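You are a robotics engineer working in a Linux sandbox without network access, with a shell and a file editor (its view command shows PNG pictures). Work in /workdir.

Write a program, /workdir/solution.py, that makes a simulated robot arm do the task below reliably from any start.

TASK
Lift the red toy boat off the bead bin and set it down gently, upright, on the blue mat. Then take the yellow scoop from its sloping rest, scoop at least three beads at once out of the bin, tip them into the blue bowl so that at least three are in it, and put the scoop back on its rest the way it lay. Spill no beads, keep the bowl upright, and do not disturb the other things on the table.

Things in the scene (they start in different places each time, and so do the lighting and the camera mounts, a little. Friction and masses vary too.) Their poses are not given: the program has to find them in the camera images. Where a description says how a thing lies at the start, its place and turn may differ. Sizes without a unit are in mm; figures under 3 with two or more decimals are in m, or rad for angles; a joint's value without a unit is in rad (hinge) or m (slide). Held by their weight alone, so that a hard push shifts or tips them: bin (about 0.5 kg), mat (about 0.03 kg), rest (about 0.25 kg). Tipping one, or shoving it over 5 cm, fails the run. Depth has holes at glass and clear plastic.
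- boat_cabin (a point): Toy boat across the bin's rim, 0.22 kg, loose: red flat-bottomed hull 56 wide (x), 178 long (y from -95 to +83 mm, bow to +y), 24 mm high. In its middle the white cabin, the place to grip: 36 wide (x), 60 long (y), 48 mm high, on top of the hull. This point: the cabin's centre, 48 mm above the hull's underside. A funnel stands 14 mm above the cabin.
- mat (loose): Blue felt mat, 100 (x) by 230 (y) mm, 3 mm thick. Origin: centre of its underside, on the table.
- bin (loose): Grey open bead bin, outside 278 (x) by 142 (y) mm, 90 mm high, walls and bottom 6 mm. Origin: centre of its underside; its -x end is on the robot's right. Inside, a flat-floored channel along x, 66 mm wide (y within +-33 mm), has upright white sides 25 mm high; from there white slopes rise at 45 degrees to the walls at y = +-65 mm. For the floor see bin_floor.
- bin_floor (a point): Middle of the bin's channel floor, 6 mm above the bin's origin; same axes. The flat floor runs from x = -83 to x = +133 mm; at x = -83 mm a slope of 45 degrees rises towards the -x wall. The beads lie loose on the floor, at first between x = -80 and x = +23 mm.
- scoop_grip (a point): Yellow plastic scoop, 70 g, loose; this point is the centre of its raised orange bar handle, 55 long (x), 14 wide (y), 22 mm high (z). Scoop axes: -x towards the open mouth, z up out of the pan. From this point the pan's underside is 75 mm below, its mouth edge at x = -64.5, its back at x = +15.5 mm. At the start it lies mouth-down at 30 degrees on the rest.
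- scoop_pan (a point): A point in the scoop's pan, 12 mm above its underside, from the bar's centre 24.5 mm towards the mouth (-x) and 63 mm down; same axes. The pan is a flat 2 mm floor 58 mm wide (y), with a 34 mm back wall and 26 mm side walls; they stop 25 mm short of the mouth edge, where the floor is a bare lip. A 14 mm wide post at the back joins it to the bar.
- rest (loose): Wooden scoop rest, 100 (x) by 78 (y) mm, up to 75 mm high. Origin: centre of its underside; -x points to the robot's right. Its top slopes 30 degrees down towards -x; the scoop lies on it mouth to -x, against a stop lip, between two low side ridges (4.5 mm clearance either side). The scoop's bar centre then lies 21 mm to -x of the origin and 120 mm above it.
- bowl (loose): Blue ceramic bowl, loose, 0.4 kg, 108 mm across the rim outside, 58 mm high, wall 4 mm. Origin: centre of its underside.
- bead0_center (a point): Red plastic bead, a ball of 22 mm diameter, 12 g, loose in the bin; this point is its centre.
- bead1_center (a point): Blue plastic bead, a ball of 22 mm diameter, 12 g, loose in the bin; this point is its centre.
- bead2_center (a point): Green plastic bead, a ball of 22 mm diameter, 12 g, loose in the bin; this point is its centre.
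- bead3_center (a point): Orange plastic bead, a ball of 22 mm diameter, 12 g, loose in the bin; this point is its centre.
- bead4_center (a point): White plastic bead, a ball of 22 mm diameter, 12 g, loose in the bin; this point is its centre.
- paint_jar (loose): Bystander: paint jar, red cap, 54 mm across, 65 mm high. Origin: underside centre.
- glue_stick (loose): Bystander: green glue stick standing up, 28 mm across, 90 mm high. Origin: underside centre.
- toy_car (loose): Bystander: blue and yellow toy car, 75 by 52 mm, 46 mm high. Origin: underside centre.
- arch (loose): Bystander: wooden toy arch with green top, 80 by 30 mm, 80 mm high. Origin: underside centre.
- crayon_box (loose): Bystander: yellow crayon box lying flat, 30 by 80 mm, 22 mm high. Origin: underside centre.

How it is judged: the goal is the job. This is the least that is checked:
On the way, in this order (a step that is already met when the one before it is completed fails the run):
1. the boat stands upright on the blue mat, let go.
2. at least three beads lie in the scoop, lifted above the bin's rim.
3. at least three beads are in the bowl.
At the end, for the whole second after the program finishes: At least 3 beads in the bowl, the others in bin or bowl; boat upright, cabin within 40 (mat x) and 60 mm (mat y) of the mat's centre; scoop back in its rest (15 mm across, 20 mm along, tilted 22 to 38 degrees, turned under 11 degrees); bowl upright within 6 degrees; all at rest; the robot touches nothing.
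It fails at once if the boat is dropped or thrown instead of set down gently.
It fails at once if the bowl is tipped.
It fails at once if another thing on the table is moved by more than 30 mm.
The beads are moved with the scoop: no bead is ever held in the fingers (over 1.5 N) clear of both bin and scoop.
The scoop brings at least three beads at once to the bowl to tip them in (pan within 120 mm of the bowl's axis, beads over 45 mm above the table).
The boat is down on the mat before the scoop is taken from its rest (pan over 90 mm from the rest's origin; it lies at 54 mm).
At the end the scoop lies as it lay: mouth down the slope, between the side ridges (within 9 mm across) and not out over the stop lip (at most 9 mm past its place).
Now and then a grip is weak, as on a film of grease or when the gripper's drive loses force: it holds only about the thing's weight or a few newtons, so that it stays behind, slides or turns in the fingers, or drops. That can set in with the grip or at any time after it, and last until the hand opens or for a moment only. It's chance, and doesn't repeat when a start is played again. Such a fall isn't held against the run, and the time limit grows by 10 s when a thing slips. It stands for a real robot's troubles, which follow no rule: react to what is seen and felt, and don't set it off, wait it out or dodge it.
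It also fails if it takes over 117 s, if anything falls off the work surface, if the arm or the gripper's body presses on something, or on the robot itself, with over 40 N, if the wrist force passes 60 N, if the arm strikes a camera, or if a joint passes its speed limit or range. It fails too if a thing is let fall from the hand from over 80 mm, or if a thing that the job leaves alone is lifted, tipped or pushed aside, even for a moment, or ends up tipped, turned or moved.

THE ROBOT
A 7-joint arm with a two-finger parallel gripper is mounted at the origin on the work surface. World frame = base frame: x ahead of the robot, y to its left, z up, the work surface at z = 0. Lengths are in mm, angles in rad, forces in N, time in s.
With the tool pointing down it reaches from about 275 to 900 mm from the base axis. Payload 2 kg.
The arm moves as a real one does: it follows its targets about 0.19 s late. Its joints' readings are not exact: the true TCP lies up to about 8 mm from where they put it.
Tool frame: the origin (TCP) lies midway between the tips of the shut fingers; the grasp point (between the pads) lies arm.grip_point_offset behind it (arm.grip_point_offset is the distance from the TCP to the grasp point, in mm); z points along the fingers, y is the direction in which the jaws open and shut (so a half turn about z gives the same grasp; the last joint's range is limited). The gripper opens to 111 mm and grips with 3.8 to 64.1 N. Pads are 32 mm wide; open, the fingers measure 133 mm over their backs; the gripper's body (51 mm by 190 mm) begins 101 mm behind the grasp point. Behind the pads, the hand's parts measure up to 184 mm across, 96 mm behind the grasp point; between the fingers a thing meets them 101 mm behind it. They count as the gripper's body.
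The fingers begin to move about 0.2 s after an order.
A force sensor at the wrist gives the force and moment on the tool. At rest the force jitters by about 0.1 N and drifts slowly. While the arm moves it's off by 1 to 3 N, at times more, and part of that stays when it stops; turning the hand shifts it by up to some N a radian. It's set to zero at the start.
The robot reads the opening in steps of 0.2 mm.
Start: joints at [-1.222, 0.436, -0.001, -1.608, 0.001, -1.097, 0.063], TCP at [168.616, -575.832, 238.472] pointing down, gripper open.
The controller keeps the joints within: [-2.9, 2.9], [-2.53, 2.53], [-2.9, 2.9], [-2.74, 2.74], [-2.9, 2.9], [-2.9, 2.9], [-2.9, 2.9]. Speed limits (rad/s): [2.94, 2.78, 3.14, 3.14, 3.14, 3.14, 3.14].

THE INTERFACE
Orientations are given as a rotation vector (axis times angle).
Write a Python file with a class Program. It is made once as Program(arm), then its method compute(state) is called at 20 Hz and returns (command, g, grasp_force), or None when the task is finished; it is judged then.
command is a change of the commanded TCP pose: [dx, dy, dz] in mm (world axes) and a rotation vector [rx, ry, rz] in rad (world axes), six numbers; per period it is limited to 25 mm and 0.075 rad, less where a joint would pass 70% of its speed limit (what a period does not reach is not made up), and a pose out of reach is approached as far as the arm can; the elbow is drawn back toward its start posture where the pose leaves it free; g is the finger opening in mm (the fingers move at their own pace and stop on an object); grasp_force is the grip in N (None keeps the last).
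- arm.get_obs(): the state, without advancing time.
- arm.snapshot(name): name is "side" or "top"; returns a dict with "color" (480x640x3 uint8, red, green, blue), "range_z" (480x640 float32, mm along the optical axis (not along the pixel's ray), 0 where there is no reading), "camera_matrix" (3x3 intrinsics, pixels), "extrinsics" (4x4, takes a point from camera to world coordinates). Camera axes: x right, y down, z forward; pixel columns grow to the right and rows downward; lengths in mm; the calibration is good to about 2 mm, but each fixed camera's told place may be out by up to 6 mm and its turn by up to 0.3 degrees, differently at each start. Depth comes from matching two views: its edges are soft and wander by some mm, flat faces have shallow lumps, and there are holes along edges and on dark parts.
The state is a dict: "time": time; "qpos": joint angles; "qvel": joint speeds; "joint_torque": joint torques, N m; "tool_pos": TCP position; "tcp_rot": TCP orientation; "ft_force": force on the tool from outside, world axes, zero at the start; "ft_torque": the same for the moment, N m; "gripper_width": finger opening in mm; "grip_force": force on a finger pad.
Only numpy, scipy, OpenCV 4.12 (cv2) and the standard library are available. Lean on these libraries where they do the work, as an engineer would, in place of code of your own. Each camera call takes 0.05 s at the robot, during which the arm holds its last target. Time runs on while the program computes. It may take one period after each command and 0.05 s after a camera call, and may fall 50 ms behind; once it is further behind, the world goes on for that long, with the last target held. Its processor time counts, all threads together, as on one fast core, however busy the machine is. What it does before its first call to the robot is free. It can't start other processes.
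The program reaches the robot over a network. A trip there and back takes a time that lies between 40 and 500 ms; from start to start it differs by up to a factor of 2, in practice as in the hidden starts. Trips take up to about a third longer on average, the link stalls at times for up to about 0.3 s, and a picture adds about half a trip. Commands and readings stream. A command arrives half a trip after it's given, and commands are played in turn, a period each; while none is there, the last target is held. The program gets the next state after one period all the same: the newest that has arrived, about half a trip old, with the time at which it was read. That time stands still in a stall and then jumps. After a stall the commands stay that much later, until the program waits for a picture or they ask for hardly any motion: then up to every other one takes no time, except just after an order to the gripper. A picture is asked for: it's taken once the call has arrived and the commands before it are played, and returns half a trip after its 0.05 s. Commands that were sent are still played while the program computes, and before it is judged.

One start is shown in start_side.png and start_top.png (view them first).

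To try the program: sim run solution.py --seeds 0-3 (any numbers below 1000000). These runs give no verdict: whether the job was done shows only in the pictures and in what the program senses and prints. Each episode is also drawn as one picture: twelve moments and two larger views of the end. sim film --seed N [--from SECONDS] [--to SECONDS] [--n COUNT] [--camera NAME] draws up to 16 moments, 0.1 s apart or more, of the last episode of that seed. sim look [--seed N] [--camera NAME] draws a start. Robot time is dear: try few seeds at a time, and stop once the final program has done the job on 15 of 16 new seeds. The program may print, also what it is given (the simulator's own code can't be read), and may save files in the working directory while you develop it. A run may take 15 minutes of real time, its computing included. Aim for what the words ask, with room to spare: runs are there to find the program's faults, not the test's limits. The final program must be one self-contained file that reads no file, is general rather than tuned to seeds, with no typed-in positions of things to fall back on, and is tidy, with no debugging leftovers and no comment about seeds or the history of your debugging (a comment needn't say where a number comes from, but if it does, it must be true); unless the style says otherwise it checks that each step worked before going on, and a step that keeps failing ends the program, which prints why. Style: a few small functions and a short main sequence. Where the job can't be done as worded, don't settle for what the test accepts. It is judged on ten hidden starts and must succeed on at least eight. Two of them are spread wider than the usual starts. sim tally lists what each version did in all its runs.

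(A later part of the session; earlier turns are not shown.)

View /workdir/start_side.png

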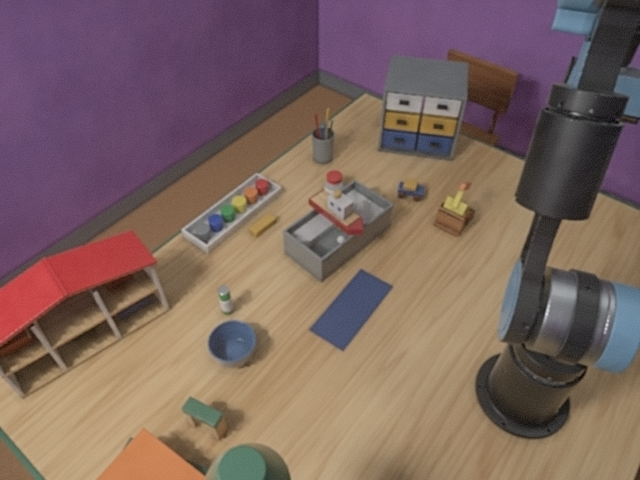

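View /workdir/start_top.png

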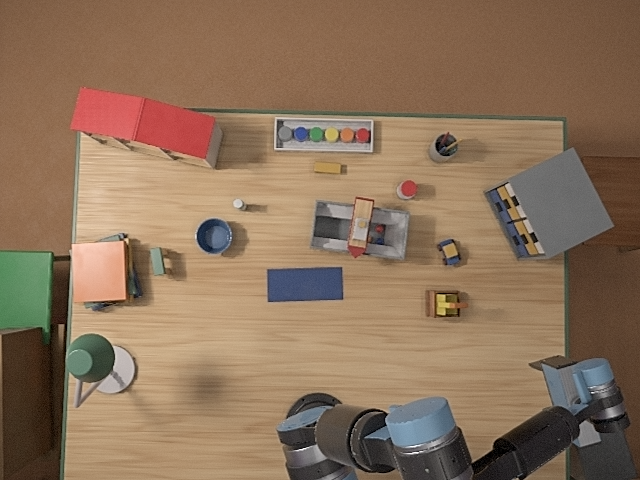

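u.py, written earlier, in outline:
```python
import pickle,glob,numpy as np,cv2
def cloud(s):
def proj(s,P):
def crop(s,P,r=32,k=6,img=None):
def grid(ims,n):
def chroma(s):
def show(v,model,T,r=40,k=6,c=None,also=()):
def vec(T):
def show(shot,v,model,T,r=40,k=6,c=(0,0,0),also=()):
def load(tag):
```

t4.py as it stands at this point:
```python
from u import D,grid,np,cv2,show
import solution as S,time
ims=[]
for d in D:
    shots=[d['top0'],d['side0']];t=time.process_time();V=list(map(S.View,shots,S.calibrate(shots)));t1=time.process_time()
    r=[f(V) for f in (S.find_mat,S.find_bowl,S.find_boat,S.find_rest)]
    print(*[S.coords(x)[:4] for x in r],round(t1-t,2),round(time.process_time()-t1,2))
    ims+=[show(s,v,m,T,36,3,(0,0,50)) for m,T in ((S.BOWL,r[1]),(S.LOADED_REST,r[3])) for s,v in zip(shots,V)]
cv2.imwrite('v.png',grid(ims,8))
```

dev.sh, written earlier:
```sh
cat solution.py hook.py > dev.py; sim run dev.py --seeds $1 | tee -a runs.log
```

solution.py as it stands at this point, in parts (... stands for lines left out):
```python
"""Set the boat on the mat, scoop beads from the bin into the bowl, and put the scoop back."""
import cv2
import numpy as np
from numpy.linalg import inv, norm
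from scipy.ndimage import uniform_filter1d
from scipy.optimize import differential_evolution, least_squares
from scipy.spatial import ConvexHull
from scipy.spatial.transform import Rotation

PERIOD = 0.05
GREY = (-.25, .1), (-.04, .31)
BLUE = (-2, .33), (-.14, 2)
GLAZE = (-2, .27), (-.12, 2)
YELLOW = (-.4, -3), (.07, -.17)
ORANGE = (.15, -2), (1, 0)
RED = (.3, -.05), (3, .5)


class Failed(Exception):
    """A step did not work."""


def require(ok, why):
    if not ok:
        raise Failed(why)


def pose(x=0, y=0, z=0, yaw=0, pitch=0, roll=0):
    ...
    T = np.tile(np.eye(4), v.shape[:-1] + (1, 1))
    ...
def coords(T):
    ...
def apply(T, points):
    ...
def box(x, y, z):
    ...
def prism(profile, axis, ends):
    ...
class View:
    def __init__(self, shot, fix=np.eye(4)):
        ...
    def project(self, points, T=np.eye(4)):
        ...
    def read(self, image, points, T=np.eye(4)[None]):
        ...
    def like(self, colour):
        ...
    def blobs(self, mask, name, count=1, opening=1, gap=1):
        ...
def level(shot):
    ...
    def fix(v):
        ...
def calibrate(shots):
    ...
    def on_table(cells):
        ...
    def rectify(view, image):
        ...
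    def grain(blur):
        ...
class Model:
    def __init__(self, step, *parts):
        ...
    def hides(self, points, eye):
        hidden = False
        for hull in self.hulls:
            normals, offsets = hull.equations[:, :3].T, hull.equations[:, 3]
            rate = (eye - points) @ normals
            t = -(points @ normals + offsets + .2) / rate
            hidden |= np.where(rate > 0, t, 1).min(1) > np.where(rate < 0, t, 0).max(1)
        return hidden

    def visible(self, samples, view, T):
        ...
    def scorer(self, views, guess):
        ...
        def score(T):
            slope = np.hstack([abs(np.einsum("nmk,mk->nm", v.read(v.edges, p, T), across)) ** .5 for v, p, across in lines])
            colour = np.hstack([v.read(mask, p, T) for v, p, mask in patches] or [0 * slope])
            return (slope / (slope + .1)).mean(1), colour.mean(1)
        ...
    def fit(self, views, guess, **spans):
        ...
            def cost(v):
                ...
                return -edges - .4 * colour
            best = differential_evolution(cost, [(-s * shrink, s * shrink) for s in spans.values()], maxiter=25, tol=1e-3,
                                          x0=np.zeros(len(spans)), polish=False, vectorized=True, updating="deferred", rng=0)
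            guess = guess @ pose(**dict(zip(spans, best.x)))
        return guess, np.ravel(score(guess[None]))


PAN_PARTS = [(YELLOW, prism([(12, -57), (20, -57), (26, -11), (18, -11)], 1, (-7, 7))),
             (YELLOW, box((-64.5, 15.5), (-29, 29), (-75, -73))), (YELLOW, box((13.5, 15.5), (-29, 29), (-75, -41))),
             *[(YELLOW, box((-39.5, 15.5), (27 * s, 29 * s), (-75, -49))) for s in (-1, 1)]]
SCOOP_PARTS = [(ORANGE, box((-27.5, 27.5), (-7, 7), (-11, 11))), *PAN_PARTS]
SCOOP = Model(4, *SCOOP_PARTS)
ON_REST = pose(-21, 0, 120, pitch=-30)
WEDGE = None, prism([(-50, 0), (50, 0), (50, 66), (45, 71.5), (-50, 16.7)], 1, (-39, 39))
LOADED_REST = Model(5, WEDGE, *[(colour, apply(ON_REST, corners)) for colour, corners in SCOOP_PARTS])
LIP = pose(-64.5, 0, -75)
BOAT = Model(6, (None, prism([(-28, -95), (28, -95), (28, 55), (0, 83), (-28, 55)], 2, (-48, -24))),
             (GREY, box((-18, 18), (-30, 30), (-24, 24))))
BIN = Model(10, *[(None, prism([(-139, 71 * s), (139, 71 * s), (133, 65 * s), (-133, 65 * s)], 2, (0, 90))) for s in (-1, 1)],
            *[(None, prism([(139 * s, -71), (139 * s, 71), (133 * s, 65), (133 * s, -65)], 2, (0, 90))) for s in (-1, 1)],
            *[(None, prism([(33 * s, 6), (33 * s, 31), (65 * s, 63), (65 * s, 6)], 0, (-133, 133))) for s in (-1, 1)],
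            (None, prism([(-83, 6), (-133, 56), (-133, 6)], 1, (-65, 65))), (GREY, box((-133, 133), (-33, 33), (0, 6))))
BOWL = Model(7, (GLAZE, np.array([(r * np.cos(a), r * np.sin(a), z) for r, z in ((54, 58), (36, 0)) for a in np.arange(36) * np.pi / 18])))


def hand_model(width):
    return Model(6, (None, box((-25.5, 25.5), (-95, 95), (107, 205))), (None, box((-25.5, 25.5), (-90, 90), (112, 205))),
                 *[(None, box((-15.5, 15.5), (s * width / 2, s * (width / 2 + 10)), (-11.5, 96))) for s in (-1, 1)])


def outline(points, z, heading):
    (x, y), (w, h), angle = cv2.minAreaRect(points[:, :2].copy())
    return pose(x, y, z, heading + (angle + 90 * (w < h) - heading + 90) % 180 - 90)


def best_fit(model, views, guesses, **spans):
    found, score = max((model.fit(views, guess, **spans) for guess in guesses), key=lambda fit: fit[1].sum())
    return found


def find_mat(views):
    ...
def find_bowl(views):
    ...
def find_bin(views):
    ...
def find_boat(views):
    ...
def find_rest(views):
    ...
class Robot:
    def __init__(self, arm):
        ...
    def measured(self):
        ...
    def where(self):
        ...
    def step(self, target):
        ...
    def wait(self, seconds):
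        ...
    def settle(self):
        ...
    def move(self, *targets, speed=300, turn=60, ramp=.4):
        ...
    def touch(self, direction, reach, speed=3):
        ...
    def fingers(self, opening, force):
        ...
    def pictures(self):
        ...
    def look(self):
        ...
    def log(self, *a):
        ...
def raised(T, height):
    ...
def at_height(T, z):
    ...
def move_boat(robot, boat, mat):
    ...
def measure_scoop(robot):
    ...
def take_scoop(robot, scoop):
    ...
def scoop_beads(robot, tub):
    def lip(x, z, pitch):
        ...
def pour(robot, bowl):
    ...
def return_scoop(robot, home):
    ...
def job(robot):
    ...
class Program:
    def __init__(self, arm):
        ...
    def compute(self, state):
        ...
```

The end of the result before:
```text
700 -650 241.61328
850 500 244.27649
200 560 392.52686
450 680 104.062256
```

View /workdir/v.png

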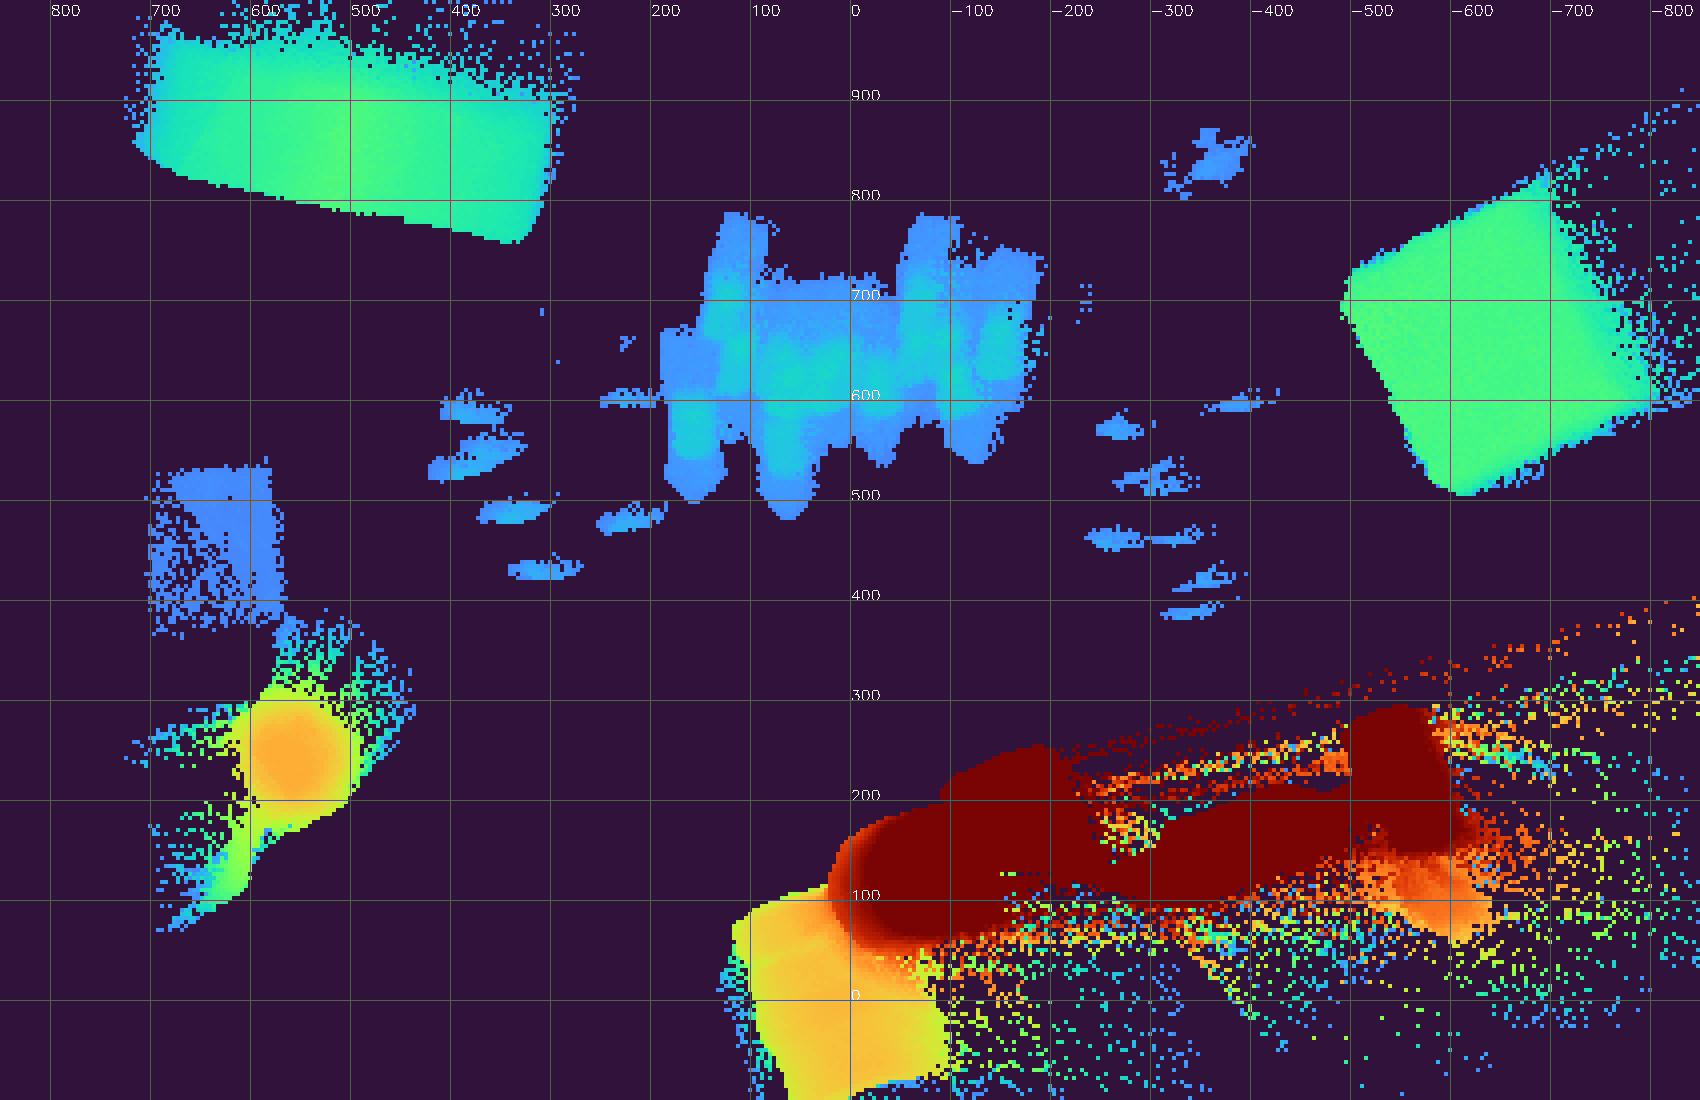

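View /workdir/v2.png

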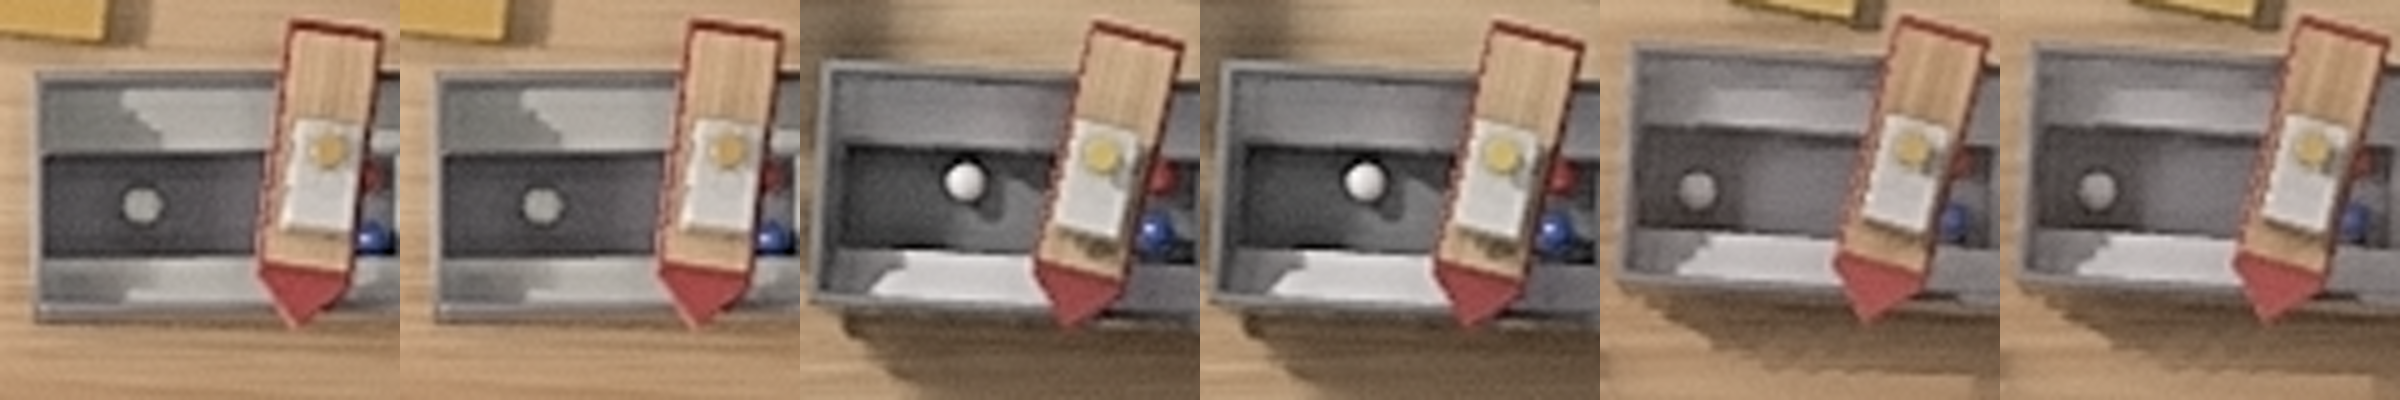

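```bash
cd /workdir; python3 - <<'E'
s=open('solution.py').read()
def rep(a,b):
    global s
    assert a in s,a
    s=s.replace(a,b)
rep('''RED = (.3, -.05), (3, .5)''','''BEADS = {"red": ((.33, -.05), (3, .6)), "orange": ((.15, -.6), (.6, -.02)), "green": ((-3, -.4), (-.28, .2)),
         "blue": ((-1, .45), (-.05, 3)), "white": ((-.25, .08), (-.05, .31))}''')
rep('''def require(''','''class Dropped(Failed):
    """The fingers have lost what they held."""


def require(''')
a=s.index('    def fit(');b=s.index('PAN_PARTS = ')
s=s[:a]+'''    def fit(self, views, guess, stages=(1, .25), **spans):
        for shrink in stages:
            score = self.scorer(views, guess)
            best = differential_evolution(lambda v: -score(guess @ pose(**dict(zip(spans, v)))),
                                          [(-s * shrink, s * shrink) for s in spans.values()], x0=np.zeros(len(spans)),
                                          maxiter=25, tol=1e-3, polish=False, vectorized=True, updating="deferred", rng=0)
            guess = guess @ pose(**dict(zip(spans, best.x)))
        return guess, -best.fun


'''+s[b:]
rep("return (slope / (slope + .1)).mean(1), colour.mean(1)","return (slope / (slope + .1)).mean(1) + .3 * colour.mean(1)")
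rep("(107, 205)","(110, 207)");rep("(112, 205)","(115, 207)")
a=s.index('def best_fit')
s=s[:a]+'''def best_fit(model, name, least, views, guesses, **spans):
    found, score = max((model.fit(views, guess, **spans) for guess in guesses), key=lambda fit: fit[1])
    LOG(name, found, score)
    require(score > least, f"the {name} is not to be found")
    return found


def find_mat(views):
    top = views[0]
    return outline(top.blobs(top.like(BLUE) & (top.z < 18), "mat", opening=5)[0], 3, 90)


def find_bowl(views):
    blobs = [b for v in views for b in v.blobs(v.like(GLAZE) & (v.z > 15) & (v.z < 75), "bowl", 3, opening=3)]
    return best_fit(BOWL, "bowl", .6, views, [pose(*cv2.minEnclosingCircle(b[:, :2].copy())[0]) for b in blobs], x=35, y=35)


def find_bin(views):
    top = views[0]
    blobs = top.blobs(top.like(GREY) & (top.z > 25) & (top.z < 105), "bin", opening=3)
    return best_fit(BIN, "bin", .6, views, [outline(b, 0, 90) for b in blobs], x=30, y=20, z=3, yaw=10)


def find_rest(views):
    top = views[0]
    blobs = top.blobs(top.like(YELLOW) & (top.z > 35) & (top.z < 115), "scoop", 3, gap=7)
    guesses = [pose(*np.median(b[:, :2], axis=0), 0, 90) for b in blobs]
    return best_fit(LOADED_REST, "rest", .55, views, guesses, x=30, y=20, yaw=22)


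def find_boat(views, ground):
    top = views[0]
    blobs = top.blobs((top.z > ground + 13) & (top.z < 185), "boat", 2, opening=5)
    guesses = [outline(b, np.percentile(b[:, 2], 90) - 24, 0) @ pose(yaw=yaw) @ pose(y=6) for b in blobs for yaw in (90, -90)]
    return best_fit(BOAT, "boat", .6, views, guesses, x=12, y=15, z=12, yaw=8)


def find_scoop(views, home):
    return best_fit(SCOOP, "scoop", .6, views, [home], x=20, y=10, z=12, yaw=12, pitch=12)


def find_beads(views, model, T, spots):
    found = {}
    for view in views:
        points = model.visible(spots, view, T)
        if len(points):
            glow = cv2.blur(view.light, (3, 3)) - cv2.medianBlur(np.uint8(np.clip(view.light * 60 + 160, 0, 255)), 15) / 60 + 160 / 60
            for name, colour in BEADS.items():
                mask = view.like(colour) & (glow > .15 if name == "white" else True)
                hits = view.read(cv2.blur(np.float32(mask), (3, 3)), points, T[None])[0] > .7
                if hits.any():
                    found.setdefault(name, np.median(points[hits], axis=0))
    return found


def lattice(x, y, z):
    return box(np.arange(*x, 2), np.arange(*y, 2), z)


def tilt(T):
    return np.degrees(np.arccos(np.clip(T[2, 2], -1, 1)))


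class Scene:
    def __init__(self, views):
        top = views[0]
        heights = cv2.medianBlur(np.nan_to_num(top.z), 5)
        solid = (abs(top.z - heights) < 15) & (heights > 15) & (heights < 430)
        self.tall = top.xyz[solid]
        self.tall_tree = KDTree(self.tall[:, :2])
        self.ground = np.minimum(cv2.dilate(heights, np.ones((5, 5))), 90)
        self.mat, self.bowl, self.home = find_mat(views), find_bowl(views), find_rest(views) @ ON_REST
        self.boat, self.scoop = find_boat(views, self.ground), self.home
        self.bin, self.in_bin, self.in_bowl = None, {}, {}

    def headroom(self, points, margin):
        near = self.tall_tree.query_ball_point(points[:, :2], margin)
        return min(z - (np.sort(self.tall[i, 2])[-5] if len(i) > 5 else 0) for z, i in zip(points[:, 2], near))

    def boat_on_mat(self, views):
        self.boat = find_boat(views, self.ground)
        x, y, z = coords(inv(self.mat) @ self.boat)[:3]
        return abs(x) < 25 and abs(y) < 20 and abs(z - 48) < 12 and tilt(self.boat) < 10

    def beads_served(self, views):
        self.scoop = find_scoop(views, self.home)
        self.in_bowl = find_beads(views[:1], BOWL, self.bowl, lattice((-36, 37), (-36, 37), 58))
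        off = coords(inv(self.home) @ self.scoop)
        LOG("home", off, str(list(self.in_bowl)))
        return True


class Robot:
    def __init__(self, arm):
        self.arm, self.state = arm, arm.get_obs()
        self.tool = pose(z=-arm.grip_point_offset, roll=180)
        self.goal, self.error, self.held = self.measured(), np.zeros(3), np.eye(4)
        self.opening, self.force, self.holding, self.fixes = self.state["gripper_width"], 20, False, None
        global LOG
        LOG = self.log

    def measured(self):
        tcp = pose(*self.state["tool_pos"])
        tcp[:3, :3] = Rotation.from_rotvec(self.state["tcp_rot"]).as_matrix()
        return tcp @ inv(self.tool)

    def hand(self):
        return pose(*self.error) @ self.goal

    def where(self):
        return self.hand() @ self.held

    def step(self, target):
        if self.holding and self.state["gripper_width"] < 6:
            raise Dropped("it slipped out of the fingers")
        old, self.goal = self.goal @ self.tool, pose(*-self.error) @ target @ inv(self.held)
        new = self.goal @ self.tool
        turn = Rotation.from_matrix(new[:3, :3] @ old[:3, :3].T).as_rotvec()
        return np.r_[new[:3, 3] - old[:3, 3], turn], self.opening, self.force

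    def wait(self, seconds):
        forces = []
        for _ in range(round(seconds / PERIOD)):
            yield self.step(self.where())
            forces.append(self.state["ft_force"])
        return np.mean(forces, axis=0)

    def settle(self):
        for _ in range(50):
            yield from self.wait(PERIOD)
            miss = coords(inv(self.goal) @ self.measured())
            if norm(miss[:3]) < 2.5 and norm(miss[3:]) < .7:
                return (yield from self.wait(.2))
        self.log("resync", miss)
        self.goal = self.measured()
        raise Failed("the arm cannot reach the pose")

    def move(self, *targets, speed=300, turn=60, ramp=.4):
        points = np.array([coords(T) for T in (self.where(), *targets)])
        points[:, 3:] = np.unwrap(points[:, 3:], period=360, axis=0)
        legs = []
        for a, b in zip(points, points[1:]):
            seconds = max(norm((b - a)[:3]) / speed, norm((b - a)[3:]) / turn)
            legs.append(np.linspace(a, b, int(seconds / PERIOD) + 2)[1:])
        n = round(ramp / PERIOD / 2)
        path = uniform_filter1d(np.vstack([points[[0] * n], *legs, points[[-1] * n]]), 2 * n + 1, axis=0, mode="nearest")
        for target in pose(*path.T):
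            yield self.step(target)

    def touch(self, direction, reach, speed=3.5, back=0):
        yield from self.settle()
        free = yield from self.wait(.2)
        start, origin = self.where(), self.state["tool_pos"]
        for n in range(round(reach / speed / PERIOD) + 12):
            yield self.step(pose(*direction * min(n * speed * PERIOD, reach)) @ start)
            if (free - self.state["ft_force"]) @ direction > 1.5:
                if back is not None:
                    yield self.step(pose(*direction * ((self.state["tool_pos"] - origin) @ direction - back)) @ start)
                return True
        return False

    def fingers(self, opening):
        self.opening = opening
        start = self.state["gripper_width"]
        for _ in range(20):
            before, time = self.state["gripper_width"], self.state["time"]
            yield from self.wait(.1)
            width = self.state["gripper_width"]
            if abs(width - start) > 3 and abs(width - before) < .5 and self.state["time"] > time:
                return

    def pick(self, thing, grip, width, force):
        self.opening, self.force = width + 36, force
        over = thing @ grip @ pose(z=60)
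        yield from self.move(at_height(over, max(over[2, 3], 215)), over)
        yield from self.look()
        yield from self.move(thing @ grip, speed=120)
        yield from self.settle()
        yield from self.fingers(0)
        require(abs(self.state["gripper_width"] - width) < 4, "the fingers missed their hold")
        self.held, self.holding = inv(grip), True

    def release(self, opening):
        self.held, self.holding = np.eye(4), False
        yield from self.fingers(opening)
        yield from self.move(self.where() @ pose(z=50), speed=200)

    def pictures(self):
        shots = [self.arm.snapshot(name) for name in ("top", "side")]
        self.fixes = self.fixes or calibrate(shots)
        return list(map(View, shots, self.fixes))

    def look(self):
        yield from self.settle()
        views = self.pictures()
        model = hand_model(self.state["gripper_width"])
        hand, score = model.fit(views, self.hand(), x=14, y=14, z=14)
        for view in views:
            view.blockers.append((model, hand))
        self.error = (hand - self.goal)[:3, 3]
        self.log("hand", self.error, score, coords(hand)[4])
        return views

    def slipped(self, views, model, origin=np.eye(4), **spans):
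        believed = self.where() @ inv(origin)
        seen, score = model.fit(views, believed, **spans)
        gain = score - model.scorer(views, believed)(believed[None])[0]
        self.log("in hand", inv(believed) @ seen, score, gain)
        if gain > .07:
            self.held = inv(self.hand()) @ seen @ origin
        return gain > .07

    def log(self, *a):
        print(f"{self.state['time']:.1f}", *[np.round(coords(x) if np.shape(x) == (4, 4) else np.float64(x), 2) if not isinstance(x, str) else x for x in a])


def raised(T, height):
    return pose(z=height) @ T


def at_height(T, z):
    return raised(T, z - T[2, 3])


DOWN = np.array([0, 0, -1.])
PARK = pose(320, -150, 320, -90)


def ferry_boat(robot, scene):
    boat = scene.boat
    x, y, z, yaw = coords(boat)[:4]
    flip = 180 * (np.cos(np.radians(yaw - 90 + 45)) < 0)
    yield from robot.pick(boat, pose(z=-3, yaw=flip - 90), 36, 18)
    yield from robot.move(raised(boat, 20), speed=80)
    place = scene.mat @ pose(z=48, yaw=flip - 90)
    if robot.slipped((yield from robot.look()), BOAT, y=12, z=25, roll=20):
        print("The boat slid in the fingers; setting it back for a new grip.")
        place = boat
    else:
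        yield from robot.move(at_height(place, z + 20), raised(place, 25), speed=180)
        robot.slipped((yield from robot.look()), BOAT, y=12, z=25, roll=20)
    yield from robot.move(raised(place, 5), speed=50)
    felt = yield from robot.touch(DOWN, 14, 5)
    LOG("touch", felt, inv(place) @ robot.where())
    yield from robot.release(72)


def scoop_slipped(robot, views):
    return robot.slipped(views, SCOOP, LIP, x=12, z=15, pitch=40)


def present_scoop(robot, target, **pace):
    for _ in range(2):
        yield from robot.move(target, **pace)
        views = yield from robot.look()
        if not scoop_slipped(robot, views):
            return views
    return None


def take_scoop(robot, scene):
    body = box((-25, 25), range(-95, 96, 19), (110, 160, 207))
    grips = [pose(x=-2, z=-1, pitch=lean) @ pose(yaw=180) for lean in (0, 15, 30)]
    grip = max(grips, key=lambda g: min(scene.headroom(apply(scene.scoop @ g, body), 20), 15))
    yield from robot.pick(scene.scoop, grip, 14, 45)
    robot.held = robot.held @ LIP
    yield from robot.move(at_height(robot.where(), 112), speed=150)


def landing(beads):
    free = [x for x in range(50, -30, -2) if all(not -46 < x - bead[0] < 17 for bead in beads)]
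    require(free and sum(bead[0] < free[0] for bead in beads) >= 3, "fewer than three beads lie where the scoop can get behind them")
    return free[0]


def fill_scoop(robot, scene):
    floor = scene.bin @ pose(z=6)

    def lip(x, z, pitch):
        return floor @ pose(x, 0, z, pitch=pitch)
    start = landing(scene.in_bin.values())
    require((yield from present_scoop(robot, lip(start, 106, -30))), "the scoop keeps turning in the fingers")
    yield from robot.move(lip(start, 95, -30), lip(start, 35, -30), speed=120)
    yield from robot.move(lip(start, 5, -30), speed=50)
    require((yield from robot.touch(DOWN, 13)), "the scoop did not meet the bin's floor")
    LOG("floor", inv(floor) @ robot.where())
    floor = raised(floor, coords(inv(floor) @ robot.where())[2])
    yield from robot.move(lip(start, 2.5, -30), speed=10, ramp=.1)
    yield from robot.move(lip(min(start - 15, 0), 2.5, -30), lip(-55, 2.5, -16), lip(-77, 1.7, -12), speed=50, turn=20)
    felt = yield from robot.touch(-floor[:3, 0], 16, 5, None)
    LOG("slope", felt, inv(floor) @ robot.where())
    foot = coords(inv(floor) @ robot.where())[0]
    yield from robot.move(lip(foot - 6, 7.7, 0), lip(foot - 36, 37.7, 18), speed=30, turn=20, ramp=.2)
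    views = yield from present_scoop(robot, lip(-85, 140, 30), speed=100)
    require(views, "the scoop keeps turning in the fingers")
    beads = find_beads(views, SCOOP, robot.where() @ inv(LIP), lattice((-54, 9), (-22, 23), -60))
    LOG("pan", str(list(beads)))


def pour(robot, scene):
    x, y = scene.bowl[:2, 3]
    heel, body = box((55, 70, 85), (-29, 0, 29), 0), box((-25, 25), (-95, 0, 95), (110, 207, 300))

    def room(over):
        hands = [over @ pose(0, 0, z, pitch=pitch) @ inv(robot.held) for z, pitch in ((85, 22), (50, -35))]
        return min(scene.headroom(apply(raised(over, 66), heel), 8), *(scene.headroom(apply(h, body), 25) for h in hands), 3)
    over = max((pose(x, y, 0, 90 + max(np.degrees(np.arctan2(y, x)), 0) / 2 + turn) for turn in (0, 20, -20, 40, 60)), key=room)
    LOG("pour", over, room(over))
    over = raised(over, min(3 - room(over), 30))
    yield from present_scoop(robot, over @ pose(-6, 0, 138, pitch=22), speed=220)
    yield from robot.move(over @ pose(-6, 0, 80, pitch=10), speed=100)
    yield from robot.move(over @ pose(-3, 0, 66), over @ pose(0, 0, 56, pitch=-15), over @ pose(0, 0, 50, pitch=-33), speed=30, turn=20)
    yield from robot.wait(.5)


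def put_back(robot, scene):
    place = scene.home @ LIP @ pose(x=4)
    yield from robot.move(at_height(robot.where(), 112), at_height(place, 112))
    yield from present_scoop(robot, place @ pose(z=40))
    robot.force = 15
    yield from robot.move(place @ pose(z=4), speed=60)
    felt = yield from robot.touch(-place[:3, 2], 12)
    LOG("rest", felt, inv(place) @ robot.where())
    yield from robot.release(50)


def serve_beads(robot, scene):
    yield from take_scoop(robot, scene)
    try:
        if len(scene.in_bowl) < 3:
            yield from fill_scoop(robot, scene)
            yield from pour(robot, scene)
    except Dropped:
        raise
    except Failed as why:
        print(f"Putting the scoop back for a new grip: {why}.")
    yield from put_back(robot, scene)


def repeat(step, done, robot, scene):
    for _ in range(3):
        try:
            yield from step(robot, scene)
        except Failed as why:
            print(f"{step.__name__}: {why}.")
            yield from robot.release(60)
        yield from robot.move(at_height(robot.where(), 230), PARK, speed=400)
        yield from robot.settle()
        views = robot.pictures()
        scene.bin = find_bin(views)
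        scene.in_bin = find_beads(views[:1], BIN, scene.bin, lattice((-80, 125), (-22, 23), 17))
        LOG(str({k: v.round().tolist() for k, v in scene.in_bin.items()}))
        if done(views):
            return
    raise Failed(f"{step.__name__} did not work in three tries")


def job(robot):
    scene = Scene(robot.pictures())
    yield from repeat(ferry_boat, scene.boat_on_mat, robot, scene)
    yield from repeat(serve_beads, scene.beads_served, robot, scene)


class Program:
    def __init__(self, arm):
        self.robot = Robot(arm)
        self.steps = job(self.robot)

    def compute(self, state):
        self.robot.state = state
        try:
            return next(self.steps, None)
        except Failed as why:
            print("Stopped:", why)


LOG = print
'''
rep("import ConvexHull","import ConvexHull, KDTree")
open('solution.py','w').write(s)
E
cat > t4.py <<'E'
from u import *
import solution as S,time
S.LOG=lambda n,T,s:print(n,S.coords(T)[:4],round(s,2),end=' ')
for d in D:
    shots=[d['top0'],d['side0']];t=time.process_time();V=list(map(S.View,shots,S.calibrate(shots)));sc=S.Scene(V);print(round(time.process_time()-t,2))
for t in (10171,10173,10174):
    r=load(t);V=r['looks'][4][1];b=S.find_bin(V);print(S.find_beads(V[:1],S.BIN,b,S.lattice((-80, 125), (-22, 23), 17)));sc=S.Scene(r['looks'][0][1]);print(sc.boat_on_mat(V))
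E
python3 t4.py
```

```text
bowl [ 449.73 -291.74    0.      0.  ] 0.91 rest [587.17 389.67   0.    83.73] 0.79 boat [630.41   1.79 139.28  85.89] 0.82 1.67
bowl [455.02 366.2    0.     0.  ] 0.88 rest [ 460.03 -257.5     0.     91.07] 0.82 boat [615.33  51.49 139.94  94.39] 0.8 1.64
bowl [ 604.54 -221.97    0.      0.  ] 0.88 rest [490.01 342.55   0.    93.97] 0.79 boat [623.07  16.93 140.04  72.74] 0.84 1.61
bowl [466.34 367.88   0.     0.  ] 0.89 rest [ 386.67 -327.97    0.    100.4 ] 0.72 boat [ 656.87 -157.7   138.67   83.32] 0.8 1.49
bowl [581.35 196.42   0.     0.  ] 0.86 rest [ 459.23 -242.96    0.     88.56] 0.77 boat [648.26 -98.84 138.46  75.23] 0.8 1.43
bowl [ 476.1  -390.61    0.      0.  ] 0.9 rest [533.31 392.21   0.    98.29] 0.75 boat [617.09  50.7  137.98  75.34] 0.77 1.65
bowl [ 548.33 -267.04    0.      0.  ] 0.88 rest [477.22 231.13   0.    98.62] 0.75 boat [639.06 107.75 139.15  83.56] 0.77 1.67
bowl [539.3  410.33   0.     0.  ] 0.91 rest [ 569.03 -251.96    0.     92.92] 0.78 boat [558.08  64.15 139.29  92.45] 0.79 1.37
bowl [401.06 208.64   0.     0.  ] 0.85 rest [ 514.53 -297.21    0.     89.86] 0.79 boat [575.03 156.27 141.09  91.98] 0.76 1.27
bowl [ 468.89 -310.86    0.      0.  ] 0.87 rest [429.08 320.41   0.    96.92] 0.72 boat [ 616.61 -111.81  135.96  103.83] 0.8 1.26
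bowl [400.43 251.59   0.     0.  ] 0.73 rest [ 520.96 -286.79    0.    101.28] 0.77 boat [613.81 -26.39 138.26  91.63] 0.77 1.51
bowl [473.17 340.67   0.     0.  ] 0.86 rest [ 592.11 -373.11    0.    100.05] 0.8 boat [631.57  71.96 136.59  72.74] 0.75 1.8
bowl [ 454.8  -373.11    0.      0.  ] 0.87 rest [551.74 374.59   0.    90.34] 0.8 boat [692.25 122.55 138.27  75.94] 0.77 1.65
bowl [ 517.54 -361.83    0.      0.  ] 0.89 rest [602.35 231.76   0.    89.6 ] 0.72 boat [646.11 -68.84 137.49  74.36] 0.75 1.66
bowl [475.46 270.77   0.     0.  ] 0.88 rest [ 416.9  -335.25    0.     90.7 ] 0.8 boat [628.7   18.07 135.81 102.35] 0.81 1.7
bowl [442.27 306.2    0.     0.  ] 0.85 rest [ 456.03 -313.76    0.    101.14] 0.78 boat [690.26 -75.52 136.    79.41] 0.77 1.83
bin [632.37 -16.9    1.1   81.83] 0.75 {'red': array([-66., -10.,  17.]), 'green': array([-30., -16.,  17.]), 'blue': array([-60.,  18.,  17.]), 'white': array([ 8., 16., 17.])}
bowl [ 449.73 -291.74    0.      0.  ] 0.91 rest [587.17 389.67   0.    83.73] 0.79 boat [630.41   1.79 139.28  85.89] 0.82 boat [442.29 126.73  55.48  -5.07] 0.86 True
bin [611.94  61.99  -0.95  97.82] 0.81 {'red': array([-62., -18.,  17.]), 'green': array([-32., -16.,  17.]), 'blue': array([-67.,  18.,  17.]), 'white': array([ 4.,  0., 17.])}
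bowl [455.02 366.2    0.     0.  ] 0.88 rest [ 460.03 -257.5     0.     91.07] 0.82 boat [615.33  51.49 139.94  94.39] 0.8 boat [437.   -34.23  50.34  -0.3 ] 0.88 True
bin [623.98  11.62   1.89  82.99] 0.76 {'red': array([-62., -20.,  17.]), 'green': array([-25., -16.,  17.]), 'blue': array([-68.,  14.,  17.]), 'white': array([ 6., 12., 17.])}
bowl [ 604.54 -221.97    0.      0.  ] 0.88 rest [490.01 342.55   0.    93.97] 0.79 boat [623.07  16.93 140.04  72.74] 0.84 boat [470.77  19.89  46.2   -3.62] 0.84 True
```

```bash
cd /workdir; python3 - <<'E'
from u import *
import solution as S
S.LOG=lambda *a:0
ims=[]
def maps(s,v,T,c,r=26,k=6):
    out=[]
    for img in (None,*[cv2.applyColorMap(np.uint8(np.clip(128+m*200,0,255)),cv2.COLORMAP_TURBO) for m in (v.tint[...,0],v.tint[...,1],v.light*.5)]):
        out.append(crop(dict(s,extrinsics=v.T),S.apply(T,c),r,k,img))
    return out
for t in (10171,10173,10174):
    r=load(t);sh,V=r['looks'][4];b=S.find_bin(V);ims+=maps(sh[0],V[0],b,(-20,0,17),20,6)
    p=S.lattice((-40,-15),(8,24),17);x=V[0].read(V[0].tint,p,b[None])[0];print(x[np.argsort(-x[:,0])[:20]].mean(0))
    sh,V=r['looks'][7];ims+=maps(sh[0],V[0],S.pose(*sh[0]['error'])@sh[0]['goal'],(20,0,-60),20,6)
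    sh,V=r['looks'][10];ims+=maps(sh[0],V[0],S.find_bowl(r['looks'][0][1]),(0,0,20),20,6)
    ims+=maps(sh[1],V[1],S.find_bowl(r['looks'][0][1]),(0,0,20),20,6)
cv2.imwrite('v.png',grid(ims,8))
E
```

View /workdir/v.png

```text
[ 0.15 -0.06]
[0.16 0.03]
[0.17 0.01]
```

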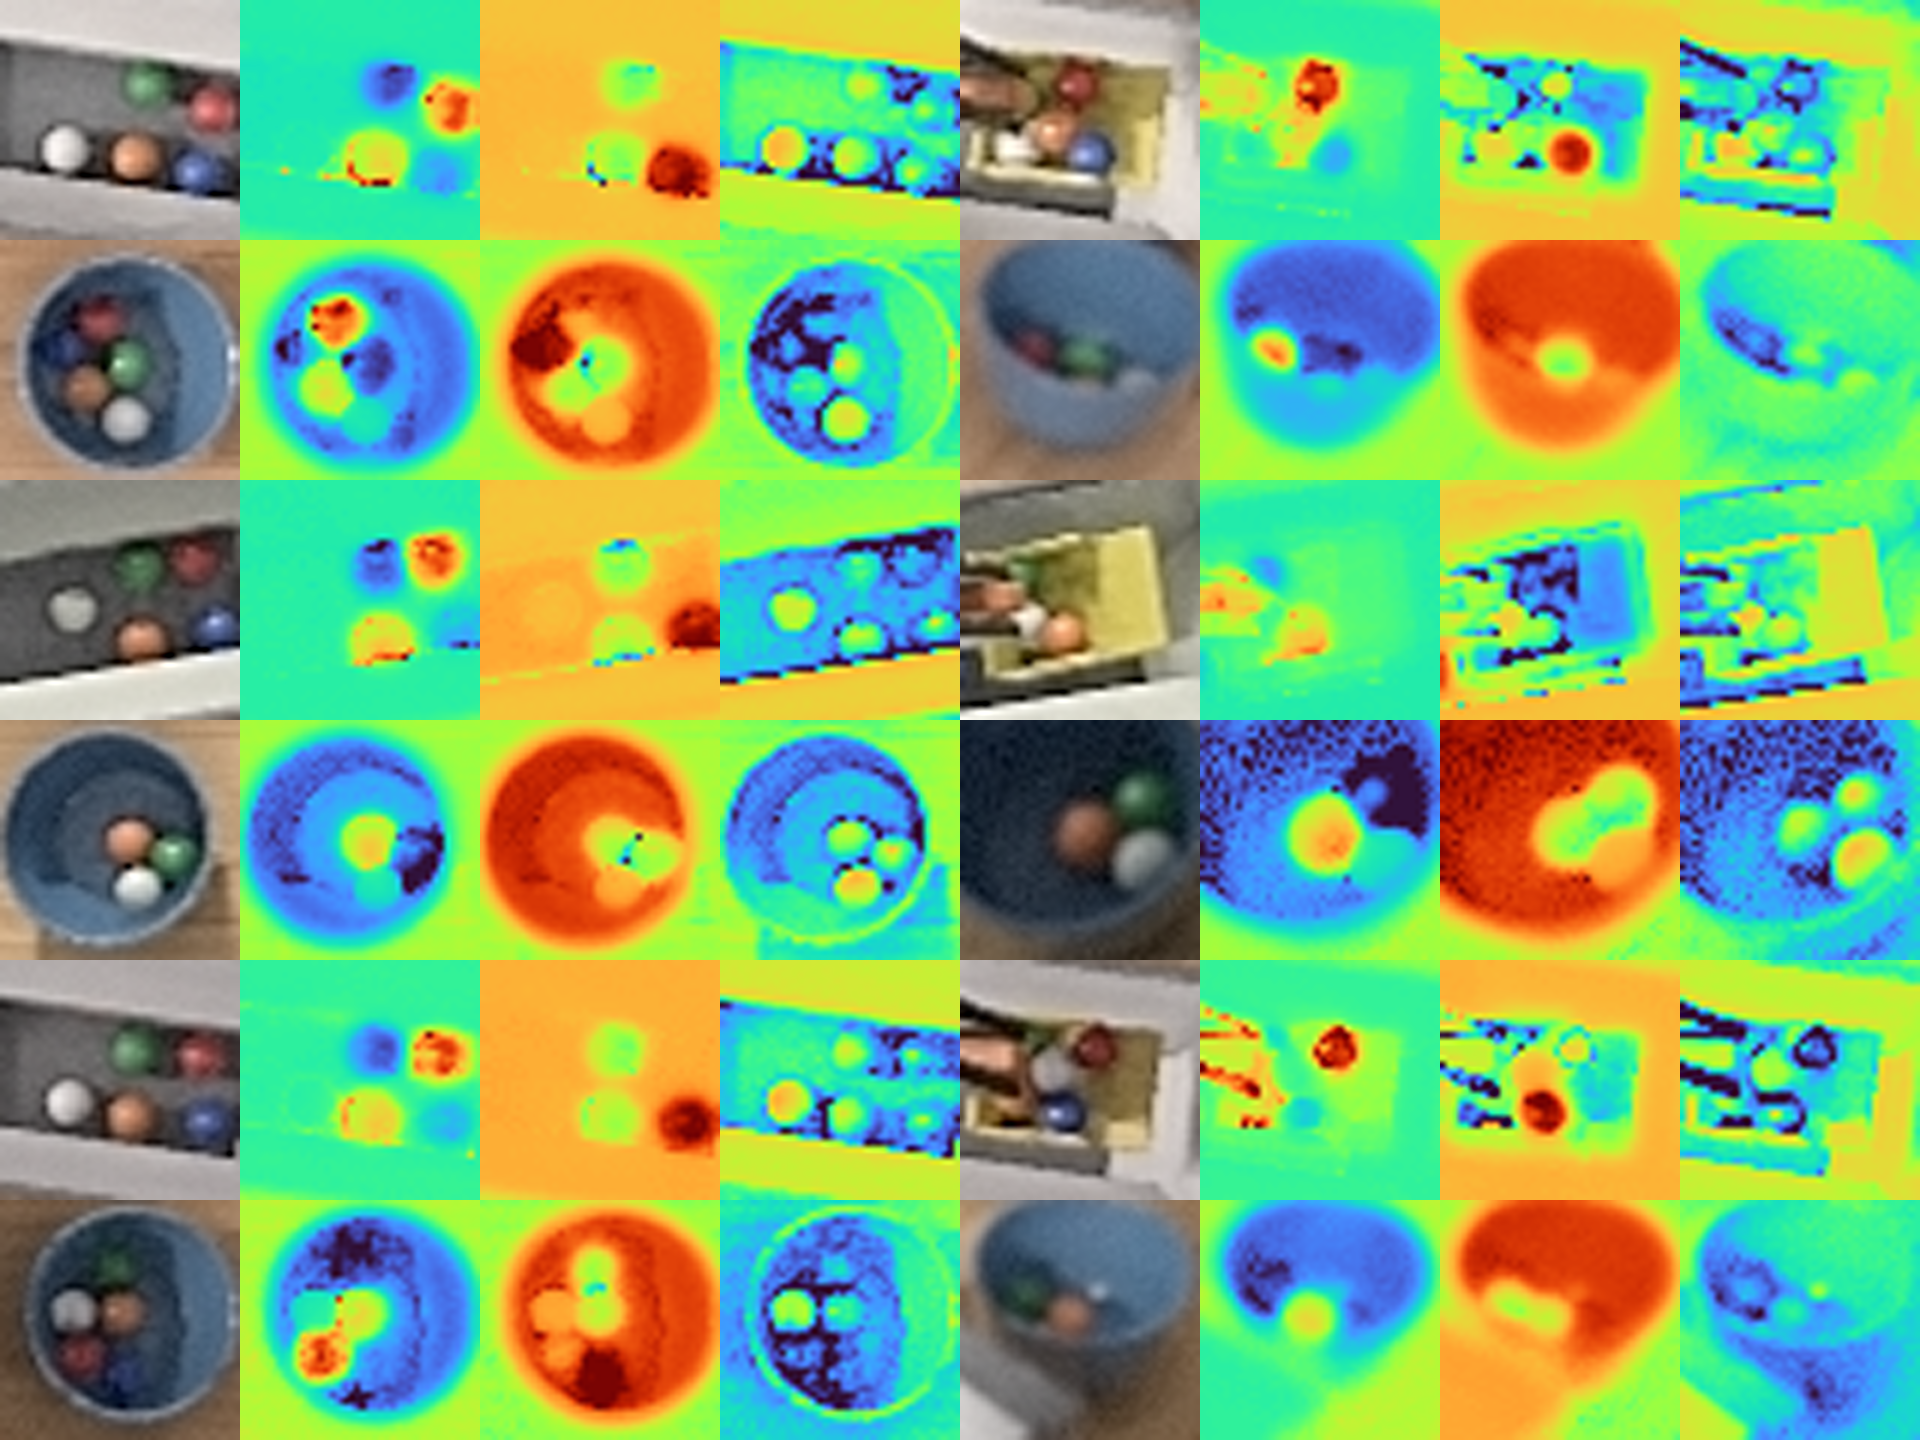

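```bash
cd /workdir; python3 - <<'E'
s=open('solution.py').read()
def rep(a,b):
    global s
    assert a in s,a
    s=s.replace(a,b)
a=s.index('BEADS = ');b=s.index('\n\nclass Failed')
s=s[:a]+s[b:]
a=s.index('def find_beads');b=s.index('def lattice')
s=s[:a]+'''def bead_masks(view):
    red, blue = np.moveaxis(view.tint, 2, 0)
    glow = view.light - cv2.GaussianBlur(view.light, (0, 0), 4)
    return {"red": (red > .27) & (blue > -.05),
            "orange": (red > .06) & (red < .3) & (abs(blue) < .14) & (glow > .05),
            "green": (red < -.22) & (blue < .13),
            "blue": (blue > .4) & (red + blue > .2),
            "white": view.like(GREY) & (glow > .17)}


def find_beads(views, model, T, spots):
    found = {}
    for view in views:
        points = model.visible(spots, view, T)
        for name, mask in bead_masks(view).items() if len(points) else ():
            hits = view.read(cv2.blur(np.float32(mask), (3, 3)), points, T[None])[0] > .75
            if hits.any():
                found.setdefault(name, np.median(points[hits], axis=0))
    return found


'''+s[b:]
rep("lattice((-36, 37), (-36, 37), 58))","lattice((-34, 35), (-34, 35), 15))")
rep("find_beads(views[:1], BOWL, self.bowl,","find_beads(views[:1], NOTHING, self.bowl,")
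rep("\n\ndef hand_model","NOTHING = Model(1)\n\n\ndef hand_model")
rep("hidden = False","hidden = np.zeros(len(points), bool)")
open('solution.py','w').write(s)
E
bash dev.sh 3-5
```

```text
seed 3: ran (71.39 s, 1.67 s of it while the program computed)
  peaks (forces smoothed over 0.04 s; joint_speed as a share of its limit): {'wrist_N': 17.26, 'joint_speed': 0.39}
  printed:
    rec 15323
    0.0 bowl [466.34 367.88   0.     0.     0.     0.  ] 0.89
    0.0 rest [ 386.67 -327.97    0.    100.4     0.      0.  ] 0.72
    0.0 boat [ 656.87 -157.7   138.67   83.32    0.      0.  ] 0.8
    4.7 hand [ 2.58 -0.35  3.15] 0.5 0.0
    9.0 hand [ 3.32 -0.21  3.25] 0.5 0.0
    9.0 in hand [ 0.    1.95  2.49 -0.    0.   -0.45] 0.82 0.02
    12.7 hand [2.43 2.31 5.15] 0.54 0.0
    12.7 in hand [-0.    3.62  2.51 -0.    0.   -1.64] 0.83 0.0
    15.8 touch 1.0 [ 0.   -0.    4.73 -0.    0.    0.  ]
    19.6 bin [ 654.44 -131.25    1.24   91.71    0.      0.  ] 0.76
    19.6 {'red': [-62.0, -16.0, 17.0], 'orange': [-28.0, 18.0, 17.0], 'green': [-32.0, -16.0, 17.0], 'blue': [-64.0, 18.0, 17.0], 'white': [70.0, 0.0, 17.0]}
    19.6 boat [465.87 -21.85  49.33   1.28   0.     0.  ] 0.83
    22.9 hand [ 1.79 -3.04  2.83] 0.57 30.0
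    29.4 hand [ 3.07 -0.67  2.43] 0.63 30.0
    29.4 in hand [ 2.06  0.    2.3   0.   -1.78  0.  ] 0.77 0.02
    35.7 floor [ 24.     0.    -2.73   0.   -30.     0.  ]
    41.9 slope 1.0 [-89.5   0.    1.7   0.  -12.   -0. ]
    46.2 hand [2.81 1.98 3.35] 0.64 -30.0
    46.2 in hand [ 1.31  0.    8.06  0.    0.76 -0.  ] 0.66 0.03
    46.2 pan ['red', 'orange', 'blue']
    46.2 pour [466.34 367.88   0.   109.13   0.     0.  ] 3.0
    50.9 hand [-2.11  4.45  2.4 ] 0.65 -22.0
    50.9 in hand [-1.91  0.    6.98 -0.    2.19 -0.  ] 0.8 0.03
    60.1 hand [ 2.53 -2.74  2.91] 0.59 30.0
    60.1 in hand [-1.78  0.   -0.28 -0.   -2.55  0.  ] 0.68 0.0
    64.9 rest 1.0 [-0.   -0.   -0.16 -0.    0.   -0.  ]
    68.8 bin [ 654.49 -136.89    1.06   91.85    0.      0.  ] 0.81
    68.8 {'white': [74.0, -2.0, 17.0]}
    68.8 scoop [ 391.56 -349.45  118.05  100.19  -31.98    0.12] 0.76
    68.8 home [-1.86 -0.93 -1.18 -0.18 -1.98  0.01] ['red', 'orange', 'green', 'blue']
seed 4: ran (72.76 s, 2.17 s of it while the program computed)
  peaks (forces smoothed over 0.04 s; joint_speed as a share of its limit): {'wrist_N': 15.36, 'joint_speed': 0.4}
  printed:
    rec 15324
    0.0 bowl [581.35 196.42   0.     0.     0.     0.  ] 0.86
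    0.0 rest [ 459.23 -242.96    0.     88.56    0.      0.  ] 0.77
    0.0 boat [648.26 -98.84 138.46  75.23   0.     0.  ] 0.8
    5.7 hand [1.07 0.75 1.88] 0.5 0.0
    10.6 hand [0.58 1.03 2.33] 0.5 0.0
    10.6 in hand [ 0.   -0.57  0.59  0.    0.   -3.36] 0.83 0.0
    14.7 hand [0.93 3.2  4.01] 0.54 0.0
    14.7 in hand [ 0.    3.13  4.67  0.    0.   -1.18] 0.82 0.04
    17.6 touch 1.0 [-0.    0.    4.85 -0.    0.    0.  ]
    21.3 bin [ 645.65 -102.2     1.11   82.98    0.      0.  ] 0.75
    21.3 {'red': [-64.0, -16.0, 17.0], 'orange': [-32.0, 18.0, 17.0], 'green': [-28.0, -12.0, 17.0], 'blue': [-72.0, 16.0, 17.0], 'white': [3.0, 0.0, 17.0]}
    21.3 boat [457.6   55.89  51.1   -0.67   0.     0.  ] 0.79
    24.7 hand [-0.1  -0.81 -0.92] 0.59 30.0
    31.3 hand [ 0.82 -0.46  1.56] 0.61 30.0
    31.3 in hand [-1.94  0.    0.33  0.   -2.67 -0.  ] 0.81 0.01
    37.5 floor [ 50.     0.    -0.05  -0.   -30.    -0.  ]
    44.2 slope 1.0 [-89.5  -0.    1.7  -0.  -12.    0. ]
    48.6 hand [0.45 1.37 0.66] 0.63 -30.0
    48.6 in hand [-0.51  0.    1.39 -0.   -0.56 -0.  ] 0.65 0.0
    48.6 pan ['red', 'green', 'blue', 'white']
    48.6 pour [581.35 196.42   0.    99.33   0.     0.  ] 3.0
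    52.7 hand [-0.29  1.94  0.58] 0.67 -22.0
    52.7 in hand [-1.91  0.   -0.8   0.   -2.75 -0.  ] 0.65 0.01
    61.6 hand [ 0.34 -0.29  0.17] 0.59 30.0
    61.6 in hand [-0.83 -0.    0.05 -0.   -0.98 -0.  ] 0.8 0.0
    66.5 rest 1.0 [-0.    0.    0.26 -0.   -0.   -0.  ]
    70.1 bin [ 644.06 -108.47    1.51   82.83    0.      0.  ] 0.81
    70.1 {}
    70.1 scoop [ 460.31 -264.99  120.29   90.53  -31.65   -1.  ] 0.82
    70.1 home [-0.72 -1.62  0.75  1.68 -1.66 -0.02] ['red', 'orange', 'green', 'blue', 'white']
seed 5: ran (75.63 s, 2.2 s of it while the program computed)
  peaks (forces smoothed over 0.04 s; joint_speed as a share of its limit): {'wrist_N': 55.6, 'joint_speed': 0.36}
  printed:
    rec 15325
    0.0 bowl [ 476.1  -390.61    0.      0.      0.      0.  ] 0.9
    0.0 rest [533.31 392.21   0.    98.29   0.     0.  ] 0.75
    0.0 boat [617.09  50.7  137.98  75.34   0.     0.  ] 0.77
    5.7 hand [3.65 4.23 5.71] 0.53 0.0
    10.7 hand [3.47 3.58 4.64] 0.52 0.0
    10.7 in hand [-0.   -4.87  3.15  0.    0.    6.09] 0.76 0.01
    14.7 hand [3.68 5.2  5.46] 0.55 0.0
    14.7 in hand [ 0.    7.89  8.8   0.    0.   -3.77] 0.82 0.09
    18.4 touch 1.0 [ 0.    0.    3.97 -0.    0.   -0.  ]
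    22.3 bin [616.35  77.76  -0.21  86.17   0.     0.  ] 0.78
    22.3 {'red': [-61.0, -18.0, 17.0], 'orange': [-30.0, 14.0, 17.0], 'green': [-32.0, -16.0, 17.0], 'blue': [-58.0, 14.0, 17.0], 'white': [58.0, -10.0, 17.0]}
    22.3 boat [432.39 162.97  57.47  -2.2    0.     0.  ] 0.85
    26.8 hand [2.9  4.79 6.33] 0.59 30.0
    33.2 hand [4.43 2.31 5.61] 0.61 30.0
    33.2 in hand [-0.51 -0.    4.3   0.   -2.77  0.  ] 0.8 0.02
    39.4 floor [ 12.    -0.    -0.69   0.   -30.    -0.  ]
    45.1 slope 1.0 [-88.25   0.     1.7    0.   -12.     0.  ]
    49.4 hand [3.83 3.8  3.26] 0.64 -30.0
    49.4 in hand [-4.63  0.    9.52  0.   -3.58  0.  ] 0.71 0.06
    49.4 pan ['red', 'orange', 'blue']
    49.4 pour [ 476.1  -390.61    0.     90.      0.      0.  ] 3.0
    53.6 hand [4.5  2.16 6.63] 0.57 -22.0
    53.6 in hand [-2.15  0.    4.73  0.   -1.55 -0.  ] 0.76 0.01
    63.5 hand [4.25 4.43 5.15] 0.59 30.0
    63.5 in hand [ 0.22  0.    3.16 -0.   -2.42 -0.  ] 0.76 0.02
    68.6 rest 1.0 [-0.   -0.   -1.83  0.   -0.   -0.  ]
    73.0 bin [615.95  73.29  -0.89  85.88   0.     0.  ] 0.83
    73.0 {'white': [58.0, -10.0, 17.0]}
    73.0 scoop [538.34 370.76 118.83  97.76 -31.69   0.27] 0.81
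    73.0 home [-1.41 -1.88 -0.53 -0.45 -1.69  0.  ] ['red', 'orange', 'green', 'blue', 'white']
seed 3 drawn, picture: /workdir/pics/film_26_3.png
seed 4 drawn, picture: /workdir/pics/film_26_4.png
seed 5 drawn, picture: /workdir/pics/film_26_5.png
3 run
```

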